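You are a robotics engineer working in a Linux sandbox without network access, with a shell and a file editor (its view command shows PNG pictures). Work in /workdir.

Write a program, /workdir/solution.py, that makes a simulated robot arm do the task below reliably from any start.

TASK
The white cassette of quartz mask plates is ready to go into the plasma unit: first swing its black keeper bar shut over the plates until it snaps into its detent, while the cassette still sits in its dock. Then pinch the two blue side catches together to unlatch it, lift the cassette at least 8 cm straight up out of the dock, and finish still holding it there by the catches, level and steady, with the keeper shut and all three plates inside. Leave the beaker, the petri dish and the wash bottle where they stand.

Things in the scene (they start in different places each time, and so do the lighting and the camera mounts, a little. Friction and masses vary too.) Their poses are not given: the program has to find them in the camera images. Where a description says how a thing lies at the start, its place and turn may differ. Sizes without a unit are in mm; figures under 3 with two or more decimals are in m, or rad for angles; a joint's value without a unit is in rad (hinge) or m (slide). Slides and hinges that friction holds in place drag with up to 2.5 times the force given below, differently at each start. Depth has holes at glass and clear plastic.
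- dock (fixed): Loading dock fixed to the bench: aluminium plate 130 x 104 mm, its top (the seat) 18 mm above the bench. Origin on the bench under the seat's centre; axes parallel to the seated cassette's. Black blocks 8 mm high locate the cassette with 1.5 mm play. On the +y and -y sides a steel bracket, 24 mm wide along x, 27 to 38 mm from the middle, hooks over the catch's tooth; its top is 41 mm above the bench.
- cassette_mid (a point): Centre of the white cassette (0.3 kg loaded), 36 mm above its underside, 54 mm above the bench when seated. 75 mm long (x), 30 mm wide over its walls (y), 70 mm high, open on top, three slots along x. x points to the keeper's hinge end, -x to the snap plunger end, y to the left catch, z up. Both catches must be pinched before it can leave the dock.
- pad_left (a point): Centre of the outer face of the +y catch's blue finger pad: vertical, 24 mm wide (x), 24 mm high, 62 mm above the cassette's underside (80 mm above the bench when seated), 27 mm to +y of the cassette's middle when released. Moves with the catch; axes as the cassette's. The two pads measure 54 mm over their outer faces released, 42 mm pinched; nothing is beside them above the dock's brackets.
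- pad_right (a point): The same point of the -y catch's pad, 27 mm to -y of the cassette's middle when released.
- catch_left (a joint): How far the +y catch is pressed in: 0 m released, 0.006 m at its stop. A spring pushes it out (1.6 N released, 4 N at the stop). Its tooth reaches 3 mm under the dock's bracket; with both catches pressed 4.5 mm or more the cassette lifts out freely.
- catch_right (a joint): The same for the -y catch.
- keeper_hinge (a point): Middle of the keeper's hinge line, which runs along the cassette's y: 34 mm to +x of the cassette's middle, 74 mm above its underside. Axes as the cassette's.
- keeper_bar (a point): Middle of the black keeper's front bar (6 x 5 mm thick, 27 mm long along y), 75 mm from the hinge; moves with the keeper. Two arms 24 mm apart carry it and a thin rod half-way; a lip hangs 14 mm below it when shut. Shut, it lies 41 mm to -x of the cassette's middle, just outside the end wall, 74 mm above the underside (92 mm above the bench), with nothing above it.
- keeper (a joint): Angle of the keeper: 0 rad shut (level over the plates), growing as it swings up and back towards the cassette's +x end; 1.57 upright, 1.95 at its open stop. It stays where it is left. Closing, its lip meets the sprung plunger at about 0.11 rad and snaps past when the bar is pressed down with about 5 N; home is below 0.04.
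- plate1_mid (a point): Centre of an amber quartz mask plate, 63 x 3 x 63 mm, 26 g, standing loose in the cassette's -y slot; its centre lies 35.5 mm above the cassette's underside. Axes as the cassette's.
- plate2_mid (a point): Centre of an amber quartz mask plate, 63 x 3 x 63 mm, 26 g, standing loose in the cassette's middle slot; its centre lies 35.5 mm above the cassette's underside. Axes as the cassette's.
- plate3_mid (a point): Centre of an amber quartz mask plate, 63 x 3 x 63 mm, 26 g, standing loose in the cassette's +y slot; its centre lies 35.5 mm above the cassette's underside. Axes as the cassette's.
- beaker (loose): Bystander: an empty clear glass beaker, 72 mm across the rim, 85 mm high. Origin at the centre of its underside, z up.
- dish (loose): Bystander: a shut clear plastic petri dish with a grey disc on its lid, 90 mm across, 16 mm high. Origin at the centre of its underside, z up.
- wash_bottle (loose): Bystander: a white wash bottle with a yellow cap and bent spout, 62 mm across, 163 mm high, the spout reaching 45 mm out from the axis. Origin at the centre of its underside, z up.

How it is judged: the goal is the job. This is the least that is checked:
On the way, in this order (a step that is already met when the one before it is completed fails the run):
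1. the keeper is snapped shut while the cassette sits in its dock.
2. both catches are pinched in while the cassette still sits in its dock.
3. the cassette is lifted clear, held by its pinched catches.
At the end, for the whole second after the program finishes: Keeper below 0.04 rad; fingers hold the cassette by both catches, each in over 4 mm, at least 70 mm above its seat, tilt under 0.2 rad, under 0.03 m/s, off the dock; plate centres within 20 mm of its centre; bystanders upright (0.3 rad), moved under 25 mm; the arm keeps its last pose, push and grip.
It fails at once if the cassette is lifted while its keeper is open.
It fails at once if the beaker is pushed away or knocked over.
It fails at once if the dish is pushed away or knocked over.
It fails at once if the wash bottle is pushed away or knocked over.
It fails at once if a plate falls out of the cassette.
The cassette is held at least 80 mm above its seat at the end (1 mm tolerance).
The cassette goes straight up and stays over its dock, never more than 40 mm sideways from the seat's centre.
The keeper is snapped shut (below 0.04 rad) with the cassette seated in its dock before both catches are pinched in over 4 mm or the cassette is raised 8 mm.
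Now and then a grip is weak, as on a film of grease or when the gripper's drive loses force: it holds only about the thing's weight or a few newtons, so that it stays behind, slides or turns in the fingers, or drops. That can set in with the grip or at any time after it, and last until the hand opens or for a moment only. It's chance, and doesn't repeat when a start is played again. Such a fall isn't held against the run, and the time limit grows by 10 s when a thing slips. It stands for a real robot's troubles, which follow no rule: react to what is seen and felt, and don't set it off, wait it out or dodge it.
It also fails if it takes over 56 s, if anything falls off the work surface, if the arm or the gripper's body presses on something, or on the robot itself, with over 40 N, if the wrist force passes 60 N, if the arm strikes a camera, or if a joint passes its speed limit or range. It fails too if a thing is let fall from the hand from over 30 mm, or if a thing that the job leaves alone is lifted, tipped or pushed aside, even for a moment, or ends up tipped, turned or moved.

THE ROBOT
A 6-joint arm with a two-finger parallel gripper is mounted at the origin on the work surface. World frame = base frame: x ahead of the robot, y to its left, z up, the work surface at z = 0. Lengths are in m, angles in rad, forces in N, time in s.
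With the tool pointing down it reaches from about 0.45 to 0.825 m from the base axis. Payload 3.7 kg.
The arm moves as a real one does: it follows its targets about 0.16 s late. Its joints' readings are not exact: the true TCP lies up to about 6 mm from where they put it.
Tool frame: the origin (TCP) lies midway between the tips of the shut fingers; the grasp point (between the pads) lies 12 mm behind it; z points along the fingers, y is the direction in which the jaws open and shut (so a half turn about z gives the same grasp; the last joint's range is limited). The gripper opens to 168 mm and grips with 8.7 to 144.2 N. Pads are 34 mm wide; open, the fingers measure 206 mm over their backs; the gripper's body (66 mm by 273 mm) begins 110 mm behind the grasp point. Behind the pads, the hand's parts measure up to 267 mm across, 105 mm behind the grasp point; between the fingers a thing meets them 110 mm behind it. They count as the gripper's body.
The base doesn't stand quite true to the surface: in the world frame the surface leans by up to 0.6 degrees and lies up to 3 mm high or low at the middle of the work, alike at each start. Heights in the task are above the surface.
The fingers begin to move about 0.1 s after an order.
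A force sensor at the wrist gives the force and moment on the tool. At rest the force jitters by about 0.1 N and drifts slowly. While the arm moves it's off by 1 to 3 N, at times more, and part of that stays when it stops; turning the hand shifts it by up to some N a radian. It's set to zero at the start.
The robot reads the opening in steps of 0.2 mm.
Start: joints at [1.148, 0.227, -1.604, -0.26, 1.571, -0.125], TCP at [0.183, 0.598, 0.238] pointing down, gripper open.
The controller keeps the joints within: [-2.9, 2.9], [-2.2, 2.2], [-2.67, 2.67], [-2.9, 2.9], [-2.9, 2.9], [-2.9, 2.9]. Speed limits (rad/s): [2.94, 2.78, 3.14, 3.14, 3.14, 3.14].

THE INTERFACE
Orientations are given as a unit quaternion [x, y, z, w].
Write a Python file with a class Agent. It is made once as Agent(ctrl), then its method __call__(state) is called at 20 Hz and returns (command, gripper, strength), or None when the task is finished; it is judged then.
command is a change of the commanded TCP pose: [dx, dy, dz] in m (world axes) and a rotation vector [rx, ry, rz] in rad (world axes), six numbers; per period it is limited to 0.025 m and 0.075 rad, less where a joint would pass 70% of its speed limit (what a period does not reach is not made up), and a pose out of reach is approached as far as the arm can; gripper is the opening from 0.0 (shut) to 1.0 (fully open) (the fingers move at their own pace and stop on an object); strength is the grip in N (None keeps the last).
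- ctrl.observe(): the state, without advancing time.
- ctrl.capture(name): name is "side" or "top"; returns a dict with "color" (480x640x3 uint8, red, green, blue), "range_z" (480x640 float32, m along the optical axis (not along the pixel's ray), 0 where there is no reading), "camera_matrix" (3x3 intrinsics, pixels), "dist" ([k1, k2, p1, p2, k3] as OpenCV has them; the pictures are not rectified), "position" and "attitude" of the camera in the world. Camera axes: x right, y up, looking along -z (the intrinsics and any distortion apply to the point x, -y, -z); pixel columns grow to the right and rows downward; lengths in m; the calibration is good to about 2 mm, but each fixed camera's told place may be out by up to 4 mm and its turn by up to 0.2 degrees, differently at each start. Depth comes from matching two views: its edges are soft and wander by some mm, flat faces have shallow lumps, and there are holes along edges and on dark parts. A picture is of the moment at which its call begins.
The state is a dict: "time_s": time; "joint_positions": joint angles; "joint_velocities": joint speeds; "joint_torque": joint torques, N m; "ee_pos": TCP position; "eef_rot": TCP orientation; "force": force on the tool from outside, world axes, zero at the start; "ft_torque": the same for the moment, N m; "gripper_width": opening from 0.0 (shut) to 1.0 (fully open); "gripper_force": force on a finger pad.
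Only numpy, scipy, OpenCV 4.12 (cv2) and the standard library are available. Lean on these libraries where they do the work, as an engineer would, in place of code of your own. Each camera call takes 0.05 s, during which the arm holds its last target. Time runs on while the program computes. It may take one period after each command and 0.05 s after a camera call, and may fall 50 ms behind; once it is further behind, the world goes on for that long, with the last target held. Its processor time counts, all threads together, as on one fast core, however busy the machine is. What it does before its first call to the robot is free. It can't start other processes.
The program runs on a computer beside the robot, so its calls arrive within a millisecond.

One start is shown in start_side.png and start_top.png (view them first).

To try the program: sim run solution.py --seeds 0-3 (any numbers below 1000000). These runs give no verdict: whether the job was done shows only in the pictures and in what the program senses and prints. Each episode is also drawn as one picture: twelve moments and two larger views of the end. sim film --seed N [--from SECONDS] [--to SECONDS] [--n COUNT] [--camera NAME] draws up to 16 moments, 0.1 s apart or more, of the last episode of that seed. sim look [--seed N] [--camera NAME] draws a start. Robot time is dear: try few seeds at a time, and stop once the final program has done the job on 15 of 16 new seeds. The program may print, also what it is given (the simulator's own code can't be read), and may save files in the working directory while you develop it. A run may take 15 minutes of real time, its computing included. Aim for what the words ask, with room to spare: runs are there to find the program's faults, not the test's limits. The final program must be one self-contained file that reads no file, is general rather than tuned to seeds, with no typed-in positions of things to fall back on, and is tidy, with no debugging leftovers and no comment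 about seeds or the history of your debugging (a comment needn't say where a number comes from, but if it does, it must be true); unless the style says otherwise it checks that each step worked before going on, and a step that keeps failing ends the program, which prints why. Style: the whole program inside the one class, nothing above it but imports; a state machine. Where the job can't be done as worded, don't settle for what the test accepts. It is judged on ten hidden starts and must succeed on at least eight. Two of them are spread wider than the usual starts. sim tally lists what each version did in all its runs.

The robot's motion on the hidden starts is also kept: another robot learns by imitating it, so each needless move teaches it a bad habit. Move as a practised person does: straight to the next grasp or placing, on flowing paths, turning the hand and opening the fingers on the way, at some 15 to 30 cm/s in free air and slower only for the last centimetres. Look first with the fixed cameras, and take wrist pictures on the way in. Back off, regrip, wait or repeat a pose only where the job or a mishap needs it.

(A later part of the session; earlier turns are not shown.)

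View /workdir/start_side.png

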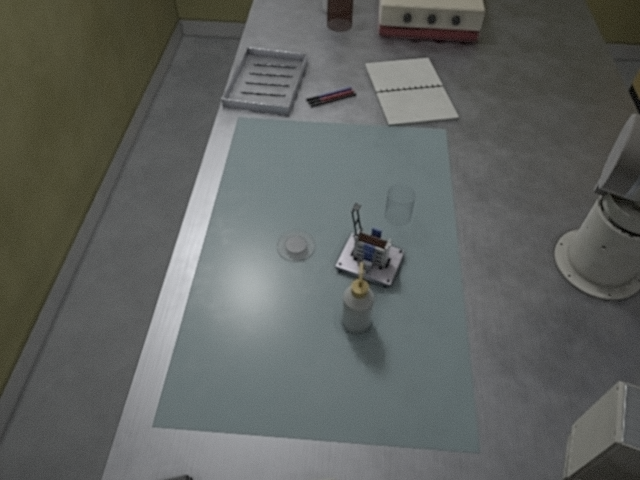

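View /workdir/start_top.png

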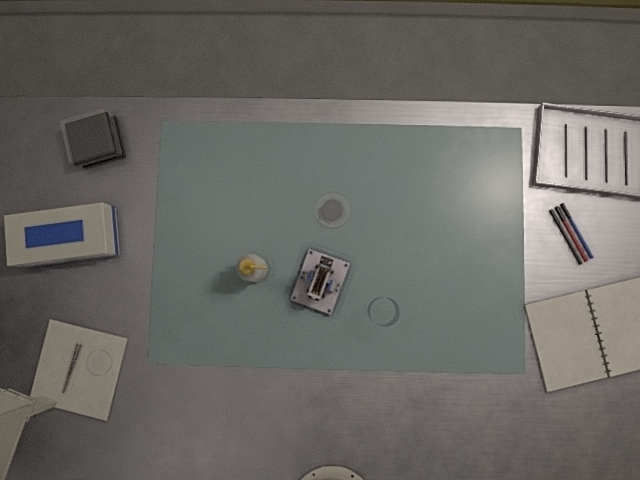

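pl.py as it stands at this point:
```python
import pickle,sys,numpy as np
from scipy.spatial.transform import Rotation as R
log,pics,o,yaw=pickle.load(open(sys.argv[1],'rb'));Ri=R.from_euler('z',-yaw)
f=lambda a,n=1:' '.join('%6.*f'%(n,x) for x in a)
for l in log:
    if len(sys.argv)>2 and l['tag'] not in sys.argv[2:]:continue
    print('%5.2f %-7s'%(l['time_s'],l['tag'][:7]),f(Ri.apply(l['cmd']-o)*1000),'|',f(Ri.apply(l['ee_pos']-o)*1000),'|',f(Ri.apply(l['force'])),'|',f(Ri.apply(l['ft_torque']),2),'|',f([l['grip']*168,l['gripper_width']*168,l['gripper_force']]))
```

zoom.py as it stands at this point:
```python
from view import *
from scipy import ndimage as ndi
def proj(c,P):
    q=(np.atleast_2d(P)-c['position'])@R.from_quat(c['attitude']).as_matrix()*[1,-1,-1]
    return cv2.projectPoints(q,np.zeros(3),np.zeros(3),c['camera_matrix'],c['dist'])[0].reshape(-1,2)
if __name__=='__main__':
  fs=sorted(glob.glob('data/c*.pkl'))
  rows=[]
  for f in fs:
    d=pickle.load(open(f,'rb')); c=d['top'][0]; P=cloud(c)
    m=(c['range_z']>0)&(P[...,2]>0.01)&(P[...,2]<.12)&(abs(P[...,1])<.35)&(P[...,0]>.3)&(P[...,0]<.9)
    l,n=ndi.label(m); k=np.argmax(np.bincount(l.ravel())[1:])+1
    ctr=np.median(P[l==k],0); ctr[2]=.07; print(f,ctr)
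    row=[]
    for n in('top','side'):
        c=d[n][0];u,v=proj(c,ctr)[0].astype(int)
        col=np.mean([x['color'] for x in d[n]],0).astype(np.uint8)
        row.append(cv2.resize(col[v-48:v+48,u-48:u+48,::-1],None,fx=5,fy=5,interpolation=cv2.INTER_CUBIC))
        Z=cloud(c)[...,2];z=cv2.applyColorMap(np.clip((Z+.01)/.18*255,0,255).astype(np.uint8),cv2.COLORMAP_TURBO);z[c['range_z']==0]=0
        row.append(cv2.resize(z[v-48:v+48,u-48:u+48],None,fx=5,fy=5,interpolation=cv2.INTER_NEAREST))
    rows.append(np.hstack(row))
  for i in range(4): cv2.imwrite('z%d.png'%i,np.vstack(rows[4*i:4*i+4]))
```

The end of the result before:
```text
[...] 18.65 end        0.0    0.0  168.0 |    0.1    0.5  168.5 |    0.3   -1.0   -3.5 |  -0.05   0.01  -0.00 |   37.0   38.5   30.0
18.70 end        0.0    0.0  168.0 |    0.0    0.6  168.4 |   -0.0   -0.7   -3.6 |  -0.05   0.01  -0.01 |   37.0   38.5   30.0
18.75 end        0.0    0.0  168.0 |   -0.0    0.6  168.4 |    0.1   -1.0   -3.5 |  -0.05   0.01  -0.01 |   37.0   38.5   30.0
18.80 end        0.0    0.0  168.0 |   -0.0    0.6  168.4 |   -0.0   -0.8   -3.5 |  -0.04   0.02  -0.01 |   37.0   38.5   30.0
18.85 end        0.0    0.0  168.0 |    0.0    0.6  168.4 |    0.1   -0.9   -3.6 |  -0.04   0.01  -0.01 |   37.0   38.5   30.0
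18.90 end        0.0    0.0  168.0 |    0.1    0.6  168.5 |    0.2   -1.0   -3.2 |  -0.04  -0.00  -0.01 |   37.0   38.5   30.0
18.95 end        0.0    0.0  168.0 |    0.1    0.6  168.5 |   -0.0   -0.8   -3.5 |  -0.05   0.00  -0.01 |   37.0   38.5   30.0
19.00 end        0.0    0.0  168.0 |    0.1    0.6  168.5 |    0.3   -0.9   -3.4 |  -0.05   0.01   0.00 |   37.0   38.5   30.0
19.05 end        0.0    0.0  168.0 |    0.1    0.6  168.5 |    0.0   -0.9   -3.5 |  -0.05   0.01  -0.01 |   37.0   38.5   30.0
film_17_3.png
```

```bash
cd /workdir; python pl.py logs/e1_*.pkl press hold up; cat > sn.py <<'E'
import pickle,sys,cv2,numpy as np
from zoom import proj
log,pics,o,yaw=pickle.load(open(sys.argv[1],'rb'));T=[]
for tag,st,*cs in pics:
  for c in cs[:1]:
    u,v=proj(c,o+[0,0,.13])[0].astype(int)
    im=cv2.resize(c['color'][v-60:v+60,u-60:u+60,::-1],None,fx=4,fy=4,interpolation=cv2.INTER_CUBIC);cv2.putText(im,tag,(5,20),0,.7,(0,0,255),2);T.append(im)
T+=[T[0]*0]*(-len(T)%4)
cv2.imwrite('t.png',np.vstack([np.hstack(T[i:i+4]) for i in range(0,len(T),4)]))
E
python sn.py logs/e1_*.pkl
```

View /workdir/pics/film_17_3.png

View /workdir/t.png

```text
 6.95 press    -38.0    0.0  113.5 |  -38.4    0.7  113.9 |   -0.5   -0.8   -1.1 |  -0.04   0.04  -0.02 |    0.0    0.4    0.1
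 7.10 press    -38.0    0.0  113.0 |  -37.9    0.6  114.3 |   -0.2   -1.2   -0.3 |  -0.05  -0.01  -0.02 |    0.0    0.4    0.0
 7.15 press    -38.0    0.0  112.5 |  -37.9    0.6  114.3 |   -0.0   -1.2   -0.5 |  -0.04   0.00  -0.01 |    0.0    0.4    0.0
 7.20 press    -38.0    0.0  112.0 |  -37.8    0.6  114.3 |   -0.1   -1.2   -0.3 |  -0.05  -0.00  -0.01 |    0.0    0.4    0.0
 7.25 press    -38.0    0.0  111.5 |  -37.6    0.6  114.3 |    0.2   -1.3   -0.3 |  -0.05   0.00  -0.00 |    0.0    0.4    0.0
 7.30 press    -38.0    0.0  111.0 |  -37.5    0.5  114.2 |   -0.0   -1.2   -0.3 |  -0.04  -0.00  -0.00 |    0.0    0.4    0.0
 7.35 press    -38.0    0.0  110.5 |  -37.5    0.5  113.8 |   -0.4   -1.2   -0.2 |  -0.05   0.01  -0.02 |    0.0    0.4    0.0
 7.40 press    -38.0    0.0  110.0 |  -37.6    0.6  113.2 |   -0.3   -1.2   -0.5 |  -0.05   0.03  -0.00 |    0.0    0.4    0.1
 7.45 press    -38.0    0.0  109.5 |  -37.7    0.6  112.5 |   -0.5   -1.0   -0.4 |  -0.05   0.05  -0.01 |    0.0    0.4    0.1
 7.50 press    -38.0    0.0  109.0 |  -37.8    0.6  111.8 |    0.1   -1.3   -0.5 |  -0.05   0.04  -0.01 |    0.0    0.4    0.1
 7.55 press    -38.0    0.0  108.5 |  -37.9    0.6  111.1 |    0.1   -1.2   -0.8 |  -0.05   0.03  -0.01 |    0.0    0.4    0.1
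 7.60 press    -38.0    0.0  108.0 |  -37.9    0.6  110.6 |   -0.1   -1.4   -0.2 |  -0.05   0.03  -0.01 |    0.0    0.4    0.1
 7.65 press    -38.0    0.0  107.5 |  -37.9    0.6  110.1 |    0.1   -1.3   -0.2 |  -0.05   0.03  -0.00 |    0.0    0.4    0.1
 7.70 press    -38.0    0.0  107.0 |  -37.9    0.5  109.6 |   -0.0   -1.2   -0.2 |  -0.05   0.03  -0.00 |    0.0    0.4    0.1
 7.75 press    -38.0    0.0  106.5 |  -37.9    0.6  109.1 |   -0.0   -1.0   -0.4 |  -0.06   0.03  -0.01 |    0.0    0.4    0.1
 7.80 press    -38.0    0.0  106.0 |  -37.9    0.5  108.6 |   -0.1   -1.4   -0.5 |  -0.04   0.03  -0.01 |    0.0    0.4    0.1
 7.85 press    -38.0    0.0  105.5 |  -37.9    0.5  108.1 |   -0.0   -1.2   -0.3 |  -0.06   0.03  -0.01 |    0.0    0.4    0.1
 7.90 press    -38.0    0.0  105.0 |  -37.9    0.5  107.6 |   -0.3   -1.1   -0.2 |  -0.05   0.03  -0.01 |    0.0    0.4    0.1
 7.95 press    -38.0    0.0  104.5 |  -37.9    0.5  107.1 |   -0.1   -1.0   -0.2 |  -0.05   0.03  -0.02 |    0.0    0.4    0.1
 8.00 press    -38.0    0.0  104.0 |  -37.9    0.5  106.6 |   -0.2   -0.9   -0.3 |  -0.04   0.04  -0.01 |    0.0    0.4    0.0
 8.05 press    -38.0    0.0  103.5 |  -37.9    0.5  106.1 |   -0.0   -1.2   -0.2 |  -0.05   0.03  -0.00 |    0.0    0.4    0.0
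 8.10 press    -38.0    0.0  103.0 |  -37.9    0.5  105.6 |   -0.1   -1.1   -0.4 |  -0.05   0.03  -0.01 |    0.0    0.4    0.0
 8.15 press    -38.0    0.0  102.5 |  -37.9    0.5  105.1 |   -0.1   -1.2   -0.5 |  -0.05   0.03  -0.00 |    0.0    0.4    0.0
 8.20 press    -38.0    0.0  102.0 |  -37.9    0.5  104.6 |   -1.0   -1.3    1.0 |  -0.05   0.28  -0.02 |    0.0    0.4    0.9
 8.25 press    -38.0    0.0  101.5 |  -37.7    0.5  104.2 |   -1.6   -1.0    3.9 |  -0.03   0.45  -0.01 |    0.0    0.4    2.4
 8.30 press    -38.0    0.0  101.0 |  -37.5    0.5  104.0 |   -1.4   -1.1    5.0 |  -0.02   0.42   0.00 |    0.0    0.4    2.5
 8.35 press    -38.0    0.0  100.5 |  -37.4    0.5  103.6 |   -1.1   -1.2    4.3 |  -0.03   0.40  -0.01 |    0.0    0.4    2.4
 8.40 press    -38.0    0.0  100.0 |  -37.5    0.5  103.0 |   -1.1   -1.7    3.9 |  -0.07   0.33  -0.00 |    0.0    0.4    2.1
 8.45 press    -38.0    0.0   99.5 |  -37.6    0.5  102.4 |   -0.5   -1.4    2.7 |  -0.12   0.10  -0.02 |    0.0    0.4    1.7
 8.50 press    -38.0    0.0   99.0 |  -37.7    0.5  101.8 |    0.0   -1.5    1.6 |  -0.15  -0.06  -0.01 |    0.0    0.4    1.1
 8.55 press    -38.0    0.0   98.5 |  -37.8    0.5  101.2 |    0.4   -1.6    0.8 |  -0.16  -0.13  -0.01 |    0.0    0.4    0.8
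 8.60 press    -38.0    0.0   98.0 |  -37.9    0.5  100.6 |    0.7   -1.0    0.4 |  -0.11  -0.14  -0.00 |    0.0    0.4    0.6
 8.65 press    -38.0    0.0   97.5 |  -38.0    0.6   99.9 |    0.6   -0.9   -0.0 |  -0.08  -0.10  -0.00 |    0.0    0.4    0.2
 8.70 press    -38.0    0.0   97.0 |  -38.1    0.6   99.3 |   -0.1   -0.8   -0.6 |  -0.05   0.00   0.00 |    0.0    0.4    0.0
 8.75 press    -38.0    0.0   96.5 |  -38.2    0.6   98.7 |   -0.1   -0.7   -0.7 |  -0.04   0.00   0.00 |    0.0    0.4    0.0
 8.80 press    -38.0    0.0   96.0 |  -38.2    0.6   98.3 |   -0.2   -0.7   -0.5 |  -0.05  -0.00  -0.00 |    0.0    0.4    0.0
 8.85 press    -38.0    0.0   95.5 |  -38.1    0.6   97.8 |   -0.0   -0.9   -0.6 |  -0.05   0.00   0.00 |    0.0    0.4    0.0
 8.90 press    -38.0    0.0   95.0 |  -38.0    0.6   97.4 |   -0.1   -0.9   -0.7 |  -0.05  -0.00  -0.01 |    0.0    0.4    0.0
 8.95 press    -38.0    0.0   94.5 |  -38.0    0.6   97.0 |   -0.0   -0.8   -0.4 |  -0.04  -0.00  -0.01 |    0.0    0.4    0.0
 9.00 press    -38.0    0.0   94.0 |  -37.9    0.6   96.5 |   -0.5   -1.1    1.8 |  -0.05   0.26  -0.01 |    0.0    0.4    1.2
 9.05 press    -38.0    0.0   93.5 |  -37.7    0.5   96.2 |   -1.7   -0.5    4.8 |  -0.01   0.47  -0.01 |    0.0    0.4    2.9
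 9.10 press    -38.0    0.0   93.0 |  -37.4    0.5   96.1 |   -1.7   -0.5    7.2 |   0.02   0.57   0.00 |    0.0    0.4    3.8
 9.15 press    -38.0    0.0   92.5 |  -37.1    0.4   95.8 |   -2.4   -0.9    9.4 |   0.05   0.67   0.00 |    0.0    0.4    4.9
 9.20 hold     -38.0    0.0   92.5 |  -36.9    0.4   95.6 |   -5.4   -0.6   12.1 |   0.13   1.50   0.02 |    0.0    0.4    6.3
 9.25 hold     -38.0    0.0   92.5 |  -36.8    0.3   95.2 |  -10.6    0.2   20.5 |   0.34   2.88   0.03 |    0.0    0.4   10.4
 9.30 hold     -38.0    0.0   92.5 |  -36.8    0.3   95.0 |  -16.8    1.3   28.9 |   0.66   4.64   0.05 |    0.0    0.4   14.6
 9.35 hold     -38.0    0.0   92.5 |  -36.7    0.2   94.8 |  -21.2    2.1   33.8 |   0.86   5.81   0.06 |    0.0    0.4   17.1
 9.40 hold     -38.0    0.0   92.5 |  -36.7    0.2   94.8 |  -22.7    2.1   35.2 |   0.94   6.25   0.07 |    0.0    0.4   17.9
 9.45 hold     -38.0    0.0   92.5 |  -36.7    0.2   94.8 |  -22.9    2.0   35.4 |   0.96   6.34   0.07 |    0.0    0.4   17.9
 9.50 hold     -38.0    0.0   92.5 |  -36.7    0.2   94.8 |  -23.1    2.2   35.4 |   0.97   6.39   0.06 |    0.0    0.4   17.9
 9.55 hold     -38.0    0.0   92.5 |  -36.7    0.2   94.8 |  -23.4    2.3   35.4 |   0.97   6.41   0.08 |    0.0    0.4   18.0
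 9.60 up       -38.0    0.0   94.4 |  -36.7    0.2   94.8 |  -23.4    2.2   35.5 |   0.97   6.44   0.08 |    0.0    0.4   18.0
 9.75 up       -38.0    0.0   97.7 |  -36.7    0.2   94.8 |  -23.2    2.3   35.6 |   0.97   6.45   0.07 |    0.0    0.4   18.0
 9.80 up       -38.0    0.0  101.0 |  -36.7    0.2   94.8 |  -21.7    2.1   34.9 |   0.94   6.03   0.06 |    0.0    0.4   17.7
 9.85 up       -38.0    0.0  103.9 |  -36.9    0.3   95.0 |   -5.8    0.4   22.0 |   0.42   1.57   0.04 |    0.0    0.4   11.6
 9.90 up       -38.0    0.0  106.4 |  -37.4    0.4   95.9 |    0.9   -1.3    7.7 |  -0.04  -0.26  -0.01 |    0.0    0.4    4.0
 9.95 up       -38.0    0.0  108.8 |  -38.5    0.6   97.1 |    0.0   -1.1   -0.9 |  -0.04   0.02  -0.00 |    0.0    0.4    0.0
10.00 up       -38.0    0.0  110.8 |  -39.3    0.7   99.1 |   -0.4   -0.9   -1.8 |  -0.03   0.06   0.00 |    0.0    0.4    0.0
10.05 up       -38.0    0.0  112.7 |  -39.2    0.7  102.0 |   -0.3   -0.7   -1.4 |  -0.04   0.02  -0.01 |    0.0    0.4    0.0
10.10 up       -38.0    0.0  114.4 |  -38.7    0.6  105.3 |    0.5   -0.8   -0.4 |  -0.04  -0.01  -0.01 |    0.0    0.4    0.0
10.15 up       -38.0    0.0  115.0 |  -38.1    0.5  108.4 |   -0.0   -1.3   -0.0 |  -0.05  -0.01  -0.01 |    0.0    0.4    0.0
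10.20 up       -38.0    0.0  115.0 |  -37.8    0.4  111.0 |   -0.2   -1.2   -0.0 |  -0.06  -0.00  -0.01 |   80.6    0.4    0.0
10.25 up       -38.0    0.0  115.0 |  -37.7    0.4  113.0 |   -0.1   -1.6   -0.4 |  -0.05  -0.00  -0.01 |   80.6    0.4    0.0
10.30 up       -38.0    0.0  115.0 |  -37.6    0.4  114.5 |   -0.2   -1.5    0.2 |  -0.04   0.00  -0.00 |   80.6    0.4    0.0
10.35 up       -38.0    0.0  115.0 |  -37.6    0.4  115.3 |   -0.3   -1.2   -0.1 |  -0.06   0.00  -0.01 |   80.6    3.8    0.0
10.40 up       -38.0    0.0  115.0 |  -37.7    0.4  115.5 |   -0.3   -1.0   -0.6 |  -0.04   0.01  -0.00 |   80.6   10.2    0.0
10.45 up       -38.0    0.0  115.0 |  -37.9    0.5  115.3 |   -0.6   -1.0   -0.7 |  -0.04   0.02  -0.01 |   80.6   17.3    0.0
10.50 up       -38.0    0.0  115.0 |  -38.1    0.5  115.2 |   -0.6   -1.0   -0.2 |  -0.05   0.01   0.00 |   80.6   25.0    0.0
10.55 up       -38.0    0.0  115.0 |  -38.1    0.5  115.2 |   -0.5   -0.9   -0.6 |  -0.04   0.01  -0.01 |   80.6   32.7    0.0
10.60 up       -38.0    0.0  115.0 |  -38.1    0.5  115.2 |   -0.4   -0.8   -0.5 |  -0.03   0.01  -0.01 |   80.6   40.4    0.0
10.65 up       -38.0    0.0  115.0 |  -38.1    0.5  115.2 |   -0.6   -0.8   -0.7 |  -0.05   0.01  -0.01 |   80.6   48.3    0.0
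10.70 up       -38.0    0.0  115.0 |  -38.1    0.5  115.2 |   -0.3   -1.1   -0.5 |  -0.05   0.01  -0.01 |   80.6   56.0    0.0
10.75 up       -38.0    0.0  115.0 |  -38.1    0.5  115.3 |   -0.3   -1.1   -0.7 |  -0.04   0.02  -0.01 |   80.6   63.9    0.0
10.80 up       -38.0    0.0  115.0 |  -38.0    0.5  115.3 |   -0.3   -0.9   -0.5 |  -0.05   0.01  -0.01 |   80.6   71.6    0.0
10.85 up       -38.0    0.0  115.0 |  -38.0    0.5  115.3 |   -0.2   -1.0   -0.7 |  -0.03   0.00  -0.01 |   80.6   77.4    0.0
```

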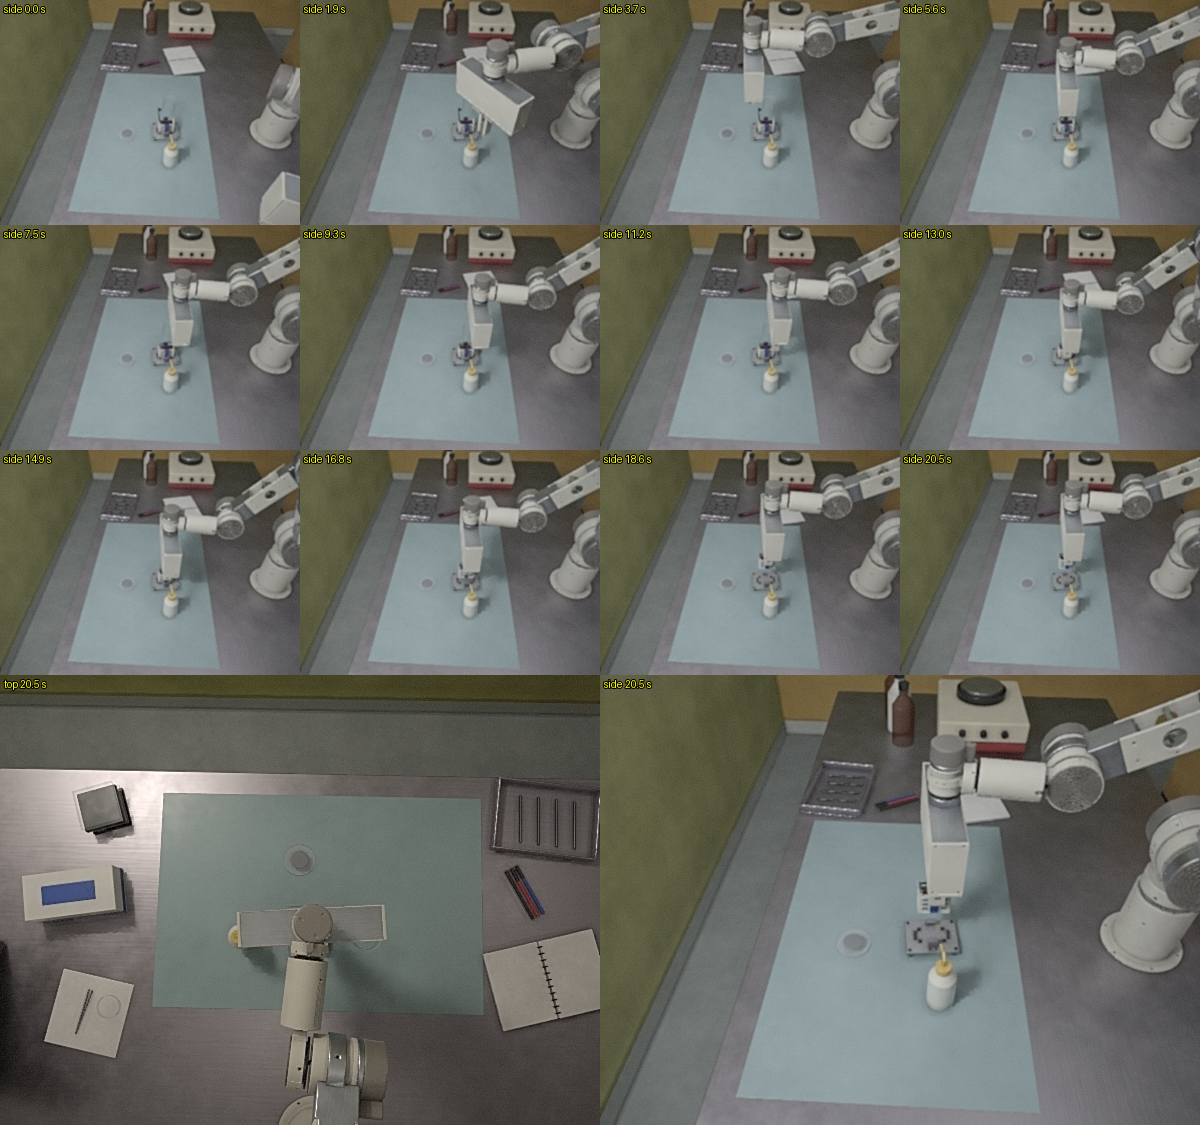

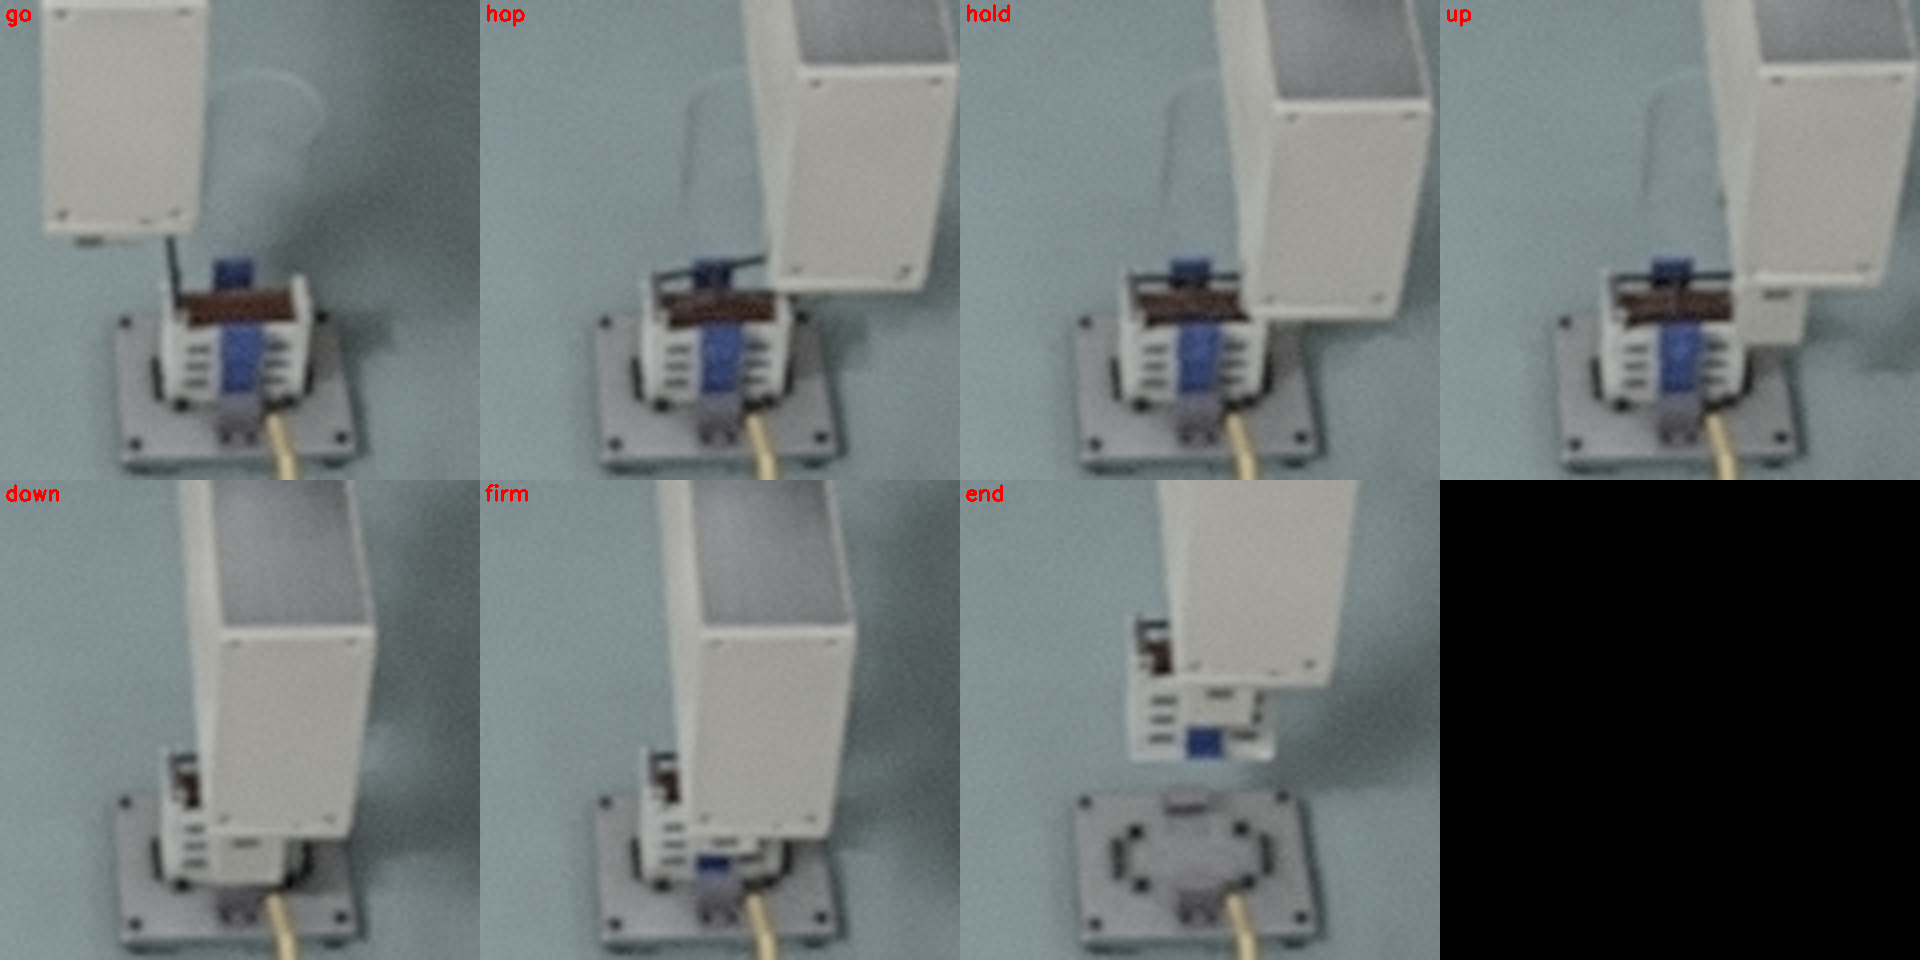

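```bash
cd /workdir; cat > solution.py <<'E'
import cv2
import numpy as np
from scipy import ndimage
from scipy.spatial.distance import cdist
from scipy.spatial.transform import Rotation


class Agent:
    """Shuts the cassette's keeper, pinches its catches and lifts it out of the dock.

    A state machine: each state is a generator that yields once per control period and
    returns the name of the next state. Places are in the dock's frame unless said otherwise.
    """

    PERIOD = 0.05
    MAX_TRIES = 3

    # The dock and the seated cassette.
    SEAT = 0.018
    PLATE = np.array([0.130, 0.104])
    SCREWS = np.array([0.057 + 0.044j, 0.057 - 0.044j, -0.057 + 0.044j, -0.057 - 0.044j])
    HINGE = np.array([0.034, 0.0, 0.092])
    KEEPER_LENGTH = 0.075
    BAR_X = -0.041
    BAR_TOP = 0.0945
    SNAP_TRAVEL = 0.008
    PADS_RELEASED = 0.054
    PADS_PINCHED = 0.042

    # The hand.
    STROKE = 0.168
    FINGER_HALF = np.array([0.017, 0.019])
    WRIST_LEVER = 0.27
    STRADDLE_WIDTH = 0.082
    CLOSED_WIDTH = 0.034
    LIGHT_GRIP = 9.0
    FIRM_GRIP = 25.0

    # The motion.
    TRAVEL_Z = 0.205
    SWEEP_Z = 0.150
    GRASP_Z = 0.066
    LIFT = 0.100

    def __init__(self, ctrl):
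        cv2.setNumThreads(1)
        self.ctrl = ctrl
        self.states = {
            "survey": self.survey,
            "swing": self.swing,
            "snap": self.snap,
            "straddle": self.straddle,
            "pinch": self.pinch,
            "lift": self.lift,
        }
        self.state = "survey"
        self.steps = self.survey()
        self.rays = {}
        self.target = None
        self.opening = self.STROKE
        self.strength = self.LIGHT_GRIP

    def __call__(self, sensed):
        self.sensed = sensed
        if self.target is None:
            self.attitude = Rotation.from_quat(sensed["eef_rot"])
            tool_x = self.attitude.apply([1, 0, 0])
            self.target = np.r_[sensed["ee_pos"], np.arctan2(tool_x[1], tool_x[0])]
        position = self.target[:3].copy()
        while self.state in self.states:
            try:
                next(self.steps)
            except StopIteration as end:
                self.state = end.value
                if self.state in self.states:
                    self.steps = self.states[self.state]()
                continue
            attitude = Rotation.from_euler("xz", [np.pi, self.target[3]])
            turn = (attitude * self.attitude.inv()).as_rotvec()
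            self.attitude = attitude
            return np.r_[self.target[:3] - position, turn], self.opening / self.STROKE, self.strength
        return None

    # ---------------------------------------------------------------- states

    def survey(self):
        top, side = self.look("top"), self.look("side")
        for view in (top, side):
            view["bench"] = self.fit_bench(view["points"])
        centre, yaw, match = self.find_plate(top, np.array([0.6, 0.0]), 0.5, 0.005, np.arange(24) * np.pi / 24)
        centre, yaw, _ = self.find_plate(top, centre, 0.11, 0.0025, yaw + np.linspace(-0.1, 0.1, 7))
        top["origin"], yaw = self.fit_screws(top, centre, yaw, 0.06)
        centre = self.find_plate(side, centre, 0.11, 0.0025, [yaw])[0]
        side["origin"], _ = self.fit_screws(side, centre, yaw, 0.0)
        high = np.vstack([v["points"][v["points"][:, 2] > v["origin"][2] + 0.1] - v["origin"] for v in (top, side)])
        yaw, self.keeper_angle = self.find_keeper(side, high, yaw)
        self.origin = (top["origin"] + side["origin"]) / 2
        self.side_origin = side["origin"]
        self.axes = Rotation.from_euler("z", yaw).as_matrix()
        self.high_points = high @ self.axes
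        bearing = np.arctan2(self.origin[1], self.origin[0])
        self.hand_yaw = bearing + (yaw - bearing + np.pi / 2) % np.pi - np.pi / 2
        yield
        return "swing"

    def swing(self):
        self.opening = 0.0
        x, y = self.entry_point()
        yield from self.follow([
            ((x, y, self.TRAVEL_Z), 0.28),
            ((x, y, self.SWEEP_Z), 0.16),
            ((0.005, 0, self.SWEEP_Z), 0.12),
            ((-0.015, 0, 0.147), 0.10),
            ((-0.029, 0, 0.135), 0.09),
            ((-0.037, 0, 0.121), 0.07),
            ((self.BAR_X + 0.002, 0, 0.113), 0.04),
            ((self.BAR_X + 0.002, 0, 0.085), 0.018)],
            until=lambda: self.tcp()[2] < 0.116 and self.tip_force() > 1.5)
        return "snap"

    def snap(self):
        lip = self.tcp()[2]
        peak, snapped = 0.0, False
        while self.aim()[2] > lip - self.SNAP_TRAVEL - 0.004:
            force = self.tip_force()
            peak = max(peak, force)
            snapped |= force < 0.4 * peak
            if force > 20 or (snapped and force > 2.5 and lip - self.tcp()[2] > 0.6 * self.SNAP_TRAVEL):
                break
            self.target[2] -= self.PERIOD * (0.014 if self.aim()[2] > lip - self.SNAP_TRAVEL + 0.001 else 0.004)
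            yield
        print("snap", snapped, lip, self.tcp(), peak)
        self.origin[2] += self.tcp()[2] - self.BAR_TOP
        return "straddle"

    def straddle(self):
        def open_when_clear():
            if self.aim()[2] > self.BAR_TOP + 0.003:
                self.opening = self.STRADDLE_WIDTH
            return self.tcp()[2] < self.GRASP_Z + 0.002

        yield from self.follow([
            ((self.BAR_X + 0.004, 0, 0.107), 0.08),
            ((-0.004, 0, 0.109), 0.07),
            ((0, 0, 0.100), 0.08),
            ((0, 0, self.GRASP_Z), 0.08)], until=open_when_clear)
        return "pinch"

    def pinch(self):
        self.strength = self.LIGHT_GRIP
        centred = False
        rest = self.side_force()
        while self.width() > self.PADS_PINCHED + 0.0005:
            self.opening = max(self.opening - 0.04 * self.PERIOD, self.CLOSED_WIDTH)
            if not centred and self.sensed["gripper_force"] > 0.1:
                centred = True
                offset = np.sign(self.side_force() - rest) * max(self.width() - self.PADS_RELEASED, 0) / 2
                self.target[:3] += self.axes[:, 1] * offset
                print("offset", offset)
            elif not centred:
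                rest = self.side_force()
            yield
        self.opening = self.CLOSED_WIDTH
        self.strength = self.FIRM_GRIP
        yield
        return "lift"

    def lift(self):
        start = self.aim()
        yield from self.follow([(start + [0, 0, 0.02], 0.05), (start + [0, 0, self.LIFT], 0.15)])
        for _ in range(10):
            yield
        return "done"

    # ---------------------------------------------------------------- motion and touch

    def follow(self, legs, until=lambda: False):
        """Move through (place, speed) legs with rounded corners; True if `until` ended it."""
        poses = np.array([self.target] + [[*(self.origin + self.axes @ place), self.hand_yaw] for place, _ in legs])
        change = np.diff(poses, axis=0)
        spans = np.linalg.norm(change[:, :3], axis=1) / [speed for _, speed in legs]
        times = np.r_[0, np.cumsum(np.maximum(spans, abs(change[:, 3]) / 1.2))]
        ticks = np.arange(-self.PERIOD, times[-1] + 3 * self.PERIOD, self.PERIOD)
        path = np.stack([np.interp(ticks, times, column) for column in poses.T], axis=1)
        for pose in ndimage.uniform_filter1d(path, 5, axis=0, mode="nearest"):
            if until():
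                return True
            self.target = pose
            yield
        return False

    def entry_point(self):
        """Where the shut fingers come down behind the keeper, clear of it and of tall neighbours."""
        angle = max(self.keeper_angle, 1.1)
        radius = self.KEEPER_LENGTH if angle > np.pi / 2 else (self.SWEEP_Z - self.HINGE[2]) / np.sin(angle)
        touching = self.HINGE[0] - radius * np.cos(angle) + 0.003 + self.FINGER_HALF[0]
        gaps, sides = (a.ravel() for a in np.meshgrid(np.linspace(0.004, 0.016, 7), np.linspace(-0.016, 0.016, 9)))
        places = np.c_[touching + gaps, sides]
        points = self.high_points
        reach = np.hypot(points[:, 0], points[:, 1])
        tall = points[(points[:, 2] > self.SWEEP_Z - 0.02) & (reach > 0.085) & (reach < 0.25), :2]
        room = np.linalg.norm(np.maximum(abs(places[:, None] - tall) - self.FINGER_HALF, 0), axis=2)
        return places[np.argmax(np.minimum(gaps, room.min(axis=1, initial=1.0)) - 0.1 * abs(sides))]

    def tcp(self):
        return (self.sensed["ee_pos"] - self.origin) @ self.axes

    def aim(self):
        return (self.target[:3] - self.origin) @ self.axes

    def width(self):
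        return self.sensed["gripper_width"] * self.STROKE

    def tip_force(self):
        return 2 * self.sensed["gripper_force"]

    def side_force(self):
        """Force on the fingertips along the dock's y, from the wrist moment, which jitters less."""
        return self.sensed["ft_torque"] @ self.axes[:, 0] / self.WRIST_LEVER

    # ---------------------------------------------------------------- sight

    def look(self, name):
        """Take a picture and add its world points near the bench and its log brightness."""
        view = dict(self.ctrl.capture(name))
        view["axes"] = Rotation.from_quat(view["attitude"]).as_matrix() * [1, -1, -1]
        depth = view["range_z"]
        if name not in self.rays:
            self.rays[name] = cv2.initInverseRectificationMap(
                view["camera_matrix"], view["dist"], np.eye(3), np.eye(3), depth.shape[::-1], cv2.CV_32FC2)[0]
        local = cv2.merge([self.rays[name][..., 0] * depth, self.rays[name][..., 1] * depth, depth])
        world = cv2.transform(local, np.c_[view["axes"], view["position"]])
        view["points"] = world[(depth > 0) & (world[..., 2] > -0.03) & (world[..., 2] < 0.2)]
        view["grey"] = np.log(cv2.cvtColor(view["color"], cv2.COLOR_RGB2GRAY) + np.float32(5))
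        return view

    @staticmethod
    def sample(view, image, points):
        """The image's values where the world points appear in the view."""
        local = (points.reshape(-1, 3) - view["position"]) @ view["axes"]
        pixels = cv2.projectPoints(local, np.zeros(3), np.zeros(3), view["camera_matrix"], view["dist"])[0]
        values = ndimage.map_coordinates(image, pixels[:, 0, ::-1].T, order=1, mode="nearest")
        return values.reshape(points.shape[:-1])

    @staticmethod
    def fit_bench(points):
        """Coefficients of the bench's plane z = a x + b y + c."""
        points = points[::17]
        reach = np.hypot(points[:, 0], points[:, 1])
        points = points[(reach > 0.3) & (reach < 0.85) & (abs(points[:, 2]) < 0.025)]
        rows = np.c_[points[:, :2], np.ones(len(points))]
        keep = np.ones(len(points), bool)
        for band in (0.008, 0.005, 0.004, 0.004):
            plane = np.linalg.lstsq(rows[keep], points[keep, 2], rcond=None)[0]
            keep = abs(rows @ plane - points[:, 2]) < band
        return plane

    def find_plate(self, view, centre, span, cell, yaws):
        """Match the dock's outline, with something tall on it, to a height map: centre, yaw, score."""
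        corner, size = centre - span, int(2 * span / cell)
        points = view["points"]
        points = points[(abs(points[:, 0] - centre[0]) < span - cell) & (abs(points[:, 1] - centre[1]) < span - cell)]
        index = np.rint((points[:, :2] - corner) / cell).astype(int)
        height = np.full((size, size), np.nan, np.float32)
        height[index[:, 0], index[:, 1]] = points[:, 2] - points[:, :2] @ view["bench"][:2] - view["bench"][2]
        level = (abs(height - self.SEAT) < 0.008).astype(np.float32) - (height < self.SEAT / 2)
        loaded = cv2.blur((height > 0.055).astype(np.float32), (int(0.06 / cell),) * 2) > 0.05
        steps = cell * np.arange(-int(0.1 / cell), int(0.1 / cell) + 1)
        fits = []
        for yaw in yaws:
            local = (steps[:, None] + 1j * steps) * np.exp(-1j * yaw)
            outside = np.maximum(abs(local.real) - self.PLATE[0] / 2, abs(local.imag) - self.PLATE[1] / 2)
            kernel = -np.sign(outside) * (abs(outside) < 0.014)
            score = cv2.filter2D(level, -1, kernel / abs(kernel).sum()) * loaded
            peak = np.unravel_index(np.argmax(score), score.shape)
            fits.append((score[peak], yaw, peak))
        score, yaw, peak = max(fits)
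        return corner + cell * np.array(peak), yaw, score

    def fit_screws(self, view, centre, yaw, yaw_span):
        """Refine the dock's origin and yaw on the four dark screws in its corners."""
        grey = cv2.GaussianBlur(view["grey"], (0, 0), 0.7)
        ring = (abs(np.hypot(*np.mgrid[-3:4, -3:4]) - 2.5) < 0.45).astype(np.uint8)
        spots = cv2.GaussianBlur(np.maximum(cv2.erode(grey, ring) - grey, 0), (0, 0), 1.0)
        bench = view["bench"] @ [*centre, 1]
        pose = np.array([*centre, yaw])
        grid = np.mgrid[-1:1:9j, -1:1:9j, -1:1:9j].reshape(3, -1).T
        for scale in (1, 0.25):
            poses = pose + scale * grid * [0.007, 0.007, yaw_span]
            xy = poses[:, :1] + 1j * poses[:, 1:2] + np.exp(1j * poses[:, 2:]) * self.SCREWS
            screws = np.stack([xy.real, xy.imag, np.full(xy.shape, bench + self.SEAT)], axis=-1)
            pose = poses[np.argmax(np.sqrt(self.sample(view, spots, screws)).mean(axis=1))]
        return np.array([*pose[:2], bench]), pose[2]

    def find_keeper(self, side, high, yaw):
        """The dock's yaw (towards the hinge) and the keeper's angle, from dark lines and high points."""
        dark = cv2.GaussianBlur(cv2.morphologyEx(side["grey"], cv2.MORPH_BLACKHAT, np.ones((11, 11))), (0, 0), 0.7)
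        arms = [(-r, y, 0) for r in np.linspace(0.015, 0.070, 12) for y in (-0.012, 0.012)]
        head = [(-self.KEEPER_LENGTH, y, z) for y in np.linspace(-0.009, 0.009, 4) for z in (0, -0.005, -0.010)]
        angles = np.arange(0.4, 1.96, 0.025)
        shapes = np.array([self.HINGE + Rotation.from_euler("y", angle).apply(arms + head) for angle in angles])
        high = high[np.hypot(high[:, 0], high[:, 1]) < 0.08]
        fits = []
        for heading in (yaw, yaw + np.pi):
            turned = shapes @ Rotation.from_euler("z", heading).as_matrix().T
            explained = np.array([np.sum(cdist(high, shape).min(axis=1) < 0.008) for shape in turned])
            score = self.sample(side, dark, turned + side["origin"]).mean(axis=1) + explained / (len(high) + 10)
            fits.append((score.max(), heading, angles[np.argmax(score)]))
        return max(fits)[1:]
E
cat > dev.py <<'E'
exec(open('/workdir/solution.py').read().replace('class Agent','class Real'))
import pickle
np.set_printoptions(precision=4,suppress=True,linewidth=200)
class Spy:
    def __init__(s,c,a): s.c=c;s.a=a
    def observe(s): return s.c.observe()
    def capture(s,n):
        v=s.c.capture(n);s.a.pics.append((s.a.state+':'+n,s.a.sensed,dict(v)));return v
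class Agent(Real):
    def __init__(s,c):
        s.log=[];s.pics=[];s.raw=c;super().__init__(Spy(c,s))
    def inject(s,out): return out
    def __call__(s,st):
        out=super().__call__(st)
        if not s.log or s.log[-1]['tag']!=s.state: print('%.2f'%st['time_s'],s.state,end='; ')
        s.log.append(dict(st,cmd=s.target[:3].copy(),tag=s.state,grip=s.opening/.168))
        if out is None:
            s.ctrl.capture('side')
            name='/workdir/logs/r_%d_%d.pkl'%(s.origin[0]*1000,s.origin[1]*1000)
            print('\n',name,'yaw %.2f keeper %.2f'%(s.hand_yaw,s.keeper_angle),'qmax',np.abs([l['joint_positions'] for l in s.log]).max(0))
            pickle.dump((s.log,s.pics,s.origin,np.arctan2(s.axes[1,0],s.axes[0,0])),open(name,'wb'))
            return None
        return s.inject(out)
E
sim run dev.py --seeds 0-2
```

```text
seed 0: ran (12.41 s, 0.71 s of it while the program computed)
  peaks (forces smoothed over 0.04 s; joint_speed as a share of its limit): {'wrist_N': 14.84, 'joint_speed': 0.22}
  printed:
    0.00 survey; 0.86 swing; 6.16 snap; snap True 0.10211592038814132 [-0.039   0.0005  0.0944] 5.8334507461950125
    6.81 straddle; 8.21 pinch; offset -0.0005387215807641961
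    9.41 lift; 11.06 done; 
     /workdir/logs/r_467_-9.pkl yaw -0.58 keeper 1.65 qmax [1.1479 0.3246 2.4526 0.9118 1.5708 0.4333]
seed 1: ran (12.12 s, 0.92 s of it while the program computed)
  peaks (forces smoothed over 0.04 s; joint_speed as a share of its limit): {'wrist_N': 10.8, 'joint_speed': 0.16}
  printed:
    0.00 survey; 1.07 swing; 5.72 snap; snap True 0.10719007387312218 [-0.0384  0.0002  0.0994] 4.722874622910922
    6.52 straddle; 7.92 pinch; offset -0.0035463635281514083
    9.12 lift; 10.77 done; 
     /workdir/logs/r_569_195.pkl yaw 0.53 keeper 1.90 qmax [1.1479 0.493  2.0452 0.7852 1.5713 0.3529]
seed 2: ran (12.18 s, 0.73 s of it while the program computed)
  peaks (forces smoothed over 0.04 s; joint_speed as a share of its limit): {'wrist_N': 13.47, 'joint_speed': 0.19}
  printed:
    0.00 survey; 0.88 swing; 5.83 snap; snap True 0.1082795276305339 [-0.0389  0.0005  0.1006] 5.120371302764397
    6.58 straddle; 7.98 pinch; offset -0.0015725985001785493
    9.18 lift; 10.83 done; 
     /workdir/logs/r_606_-21.pkl yaw -0.49 keeper 1.23 qmax [1.1479 0.4289 2.0348 0.7789 1.5708 0.3485]
seed 0 drawn, picture: /workdir/pics/film_20_0.png
seed 1 drawn, picture: /workdir/pics/film_20_1.png
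seed 2 drawn, picture: /workdir/pics/film_20_2.png
3 run
```

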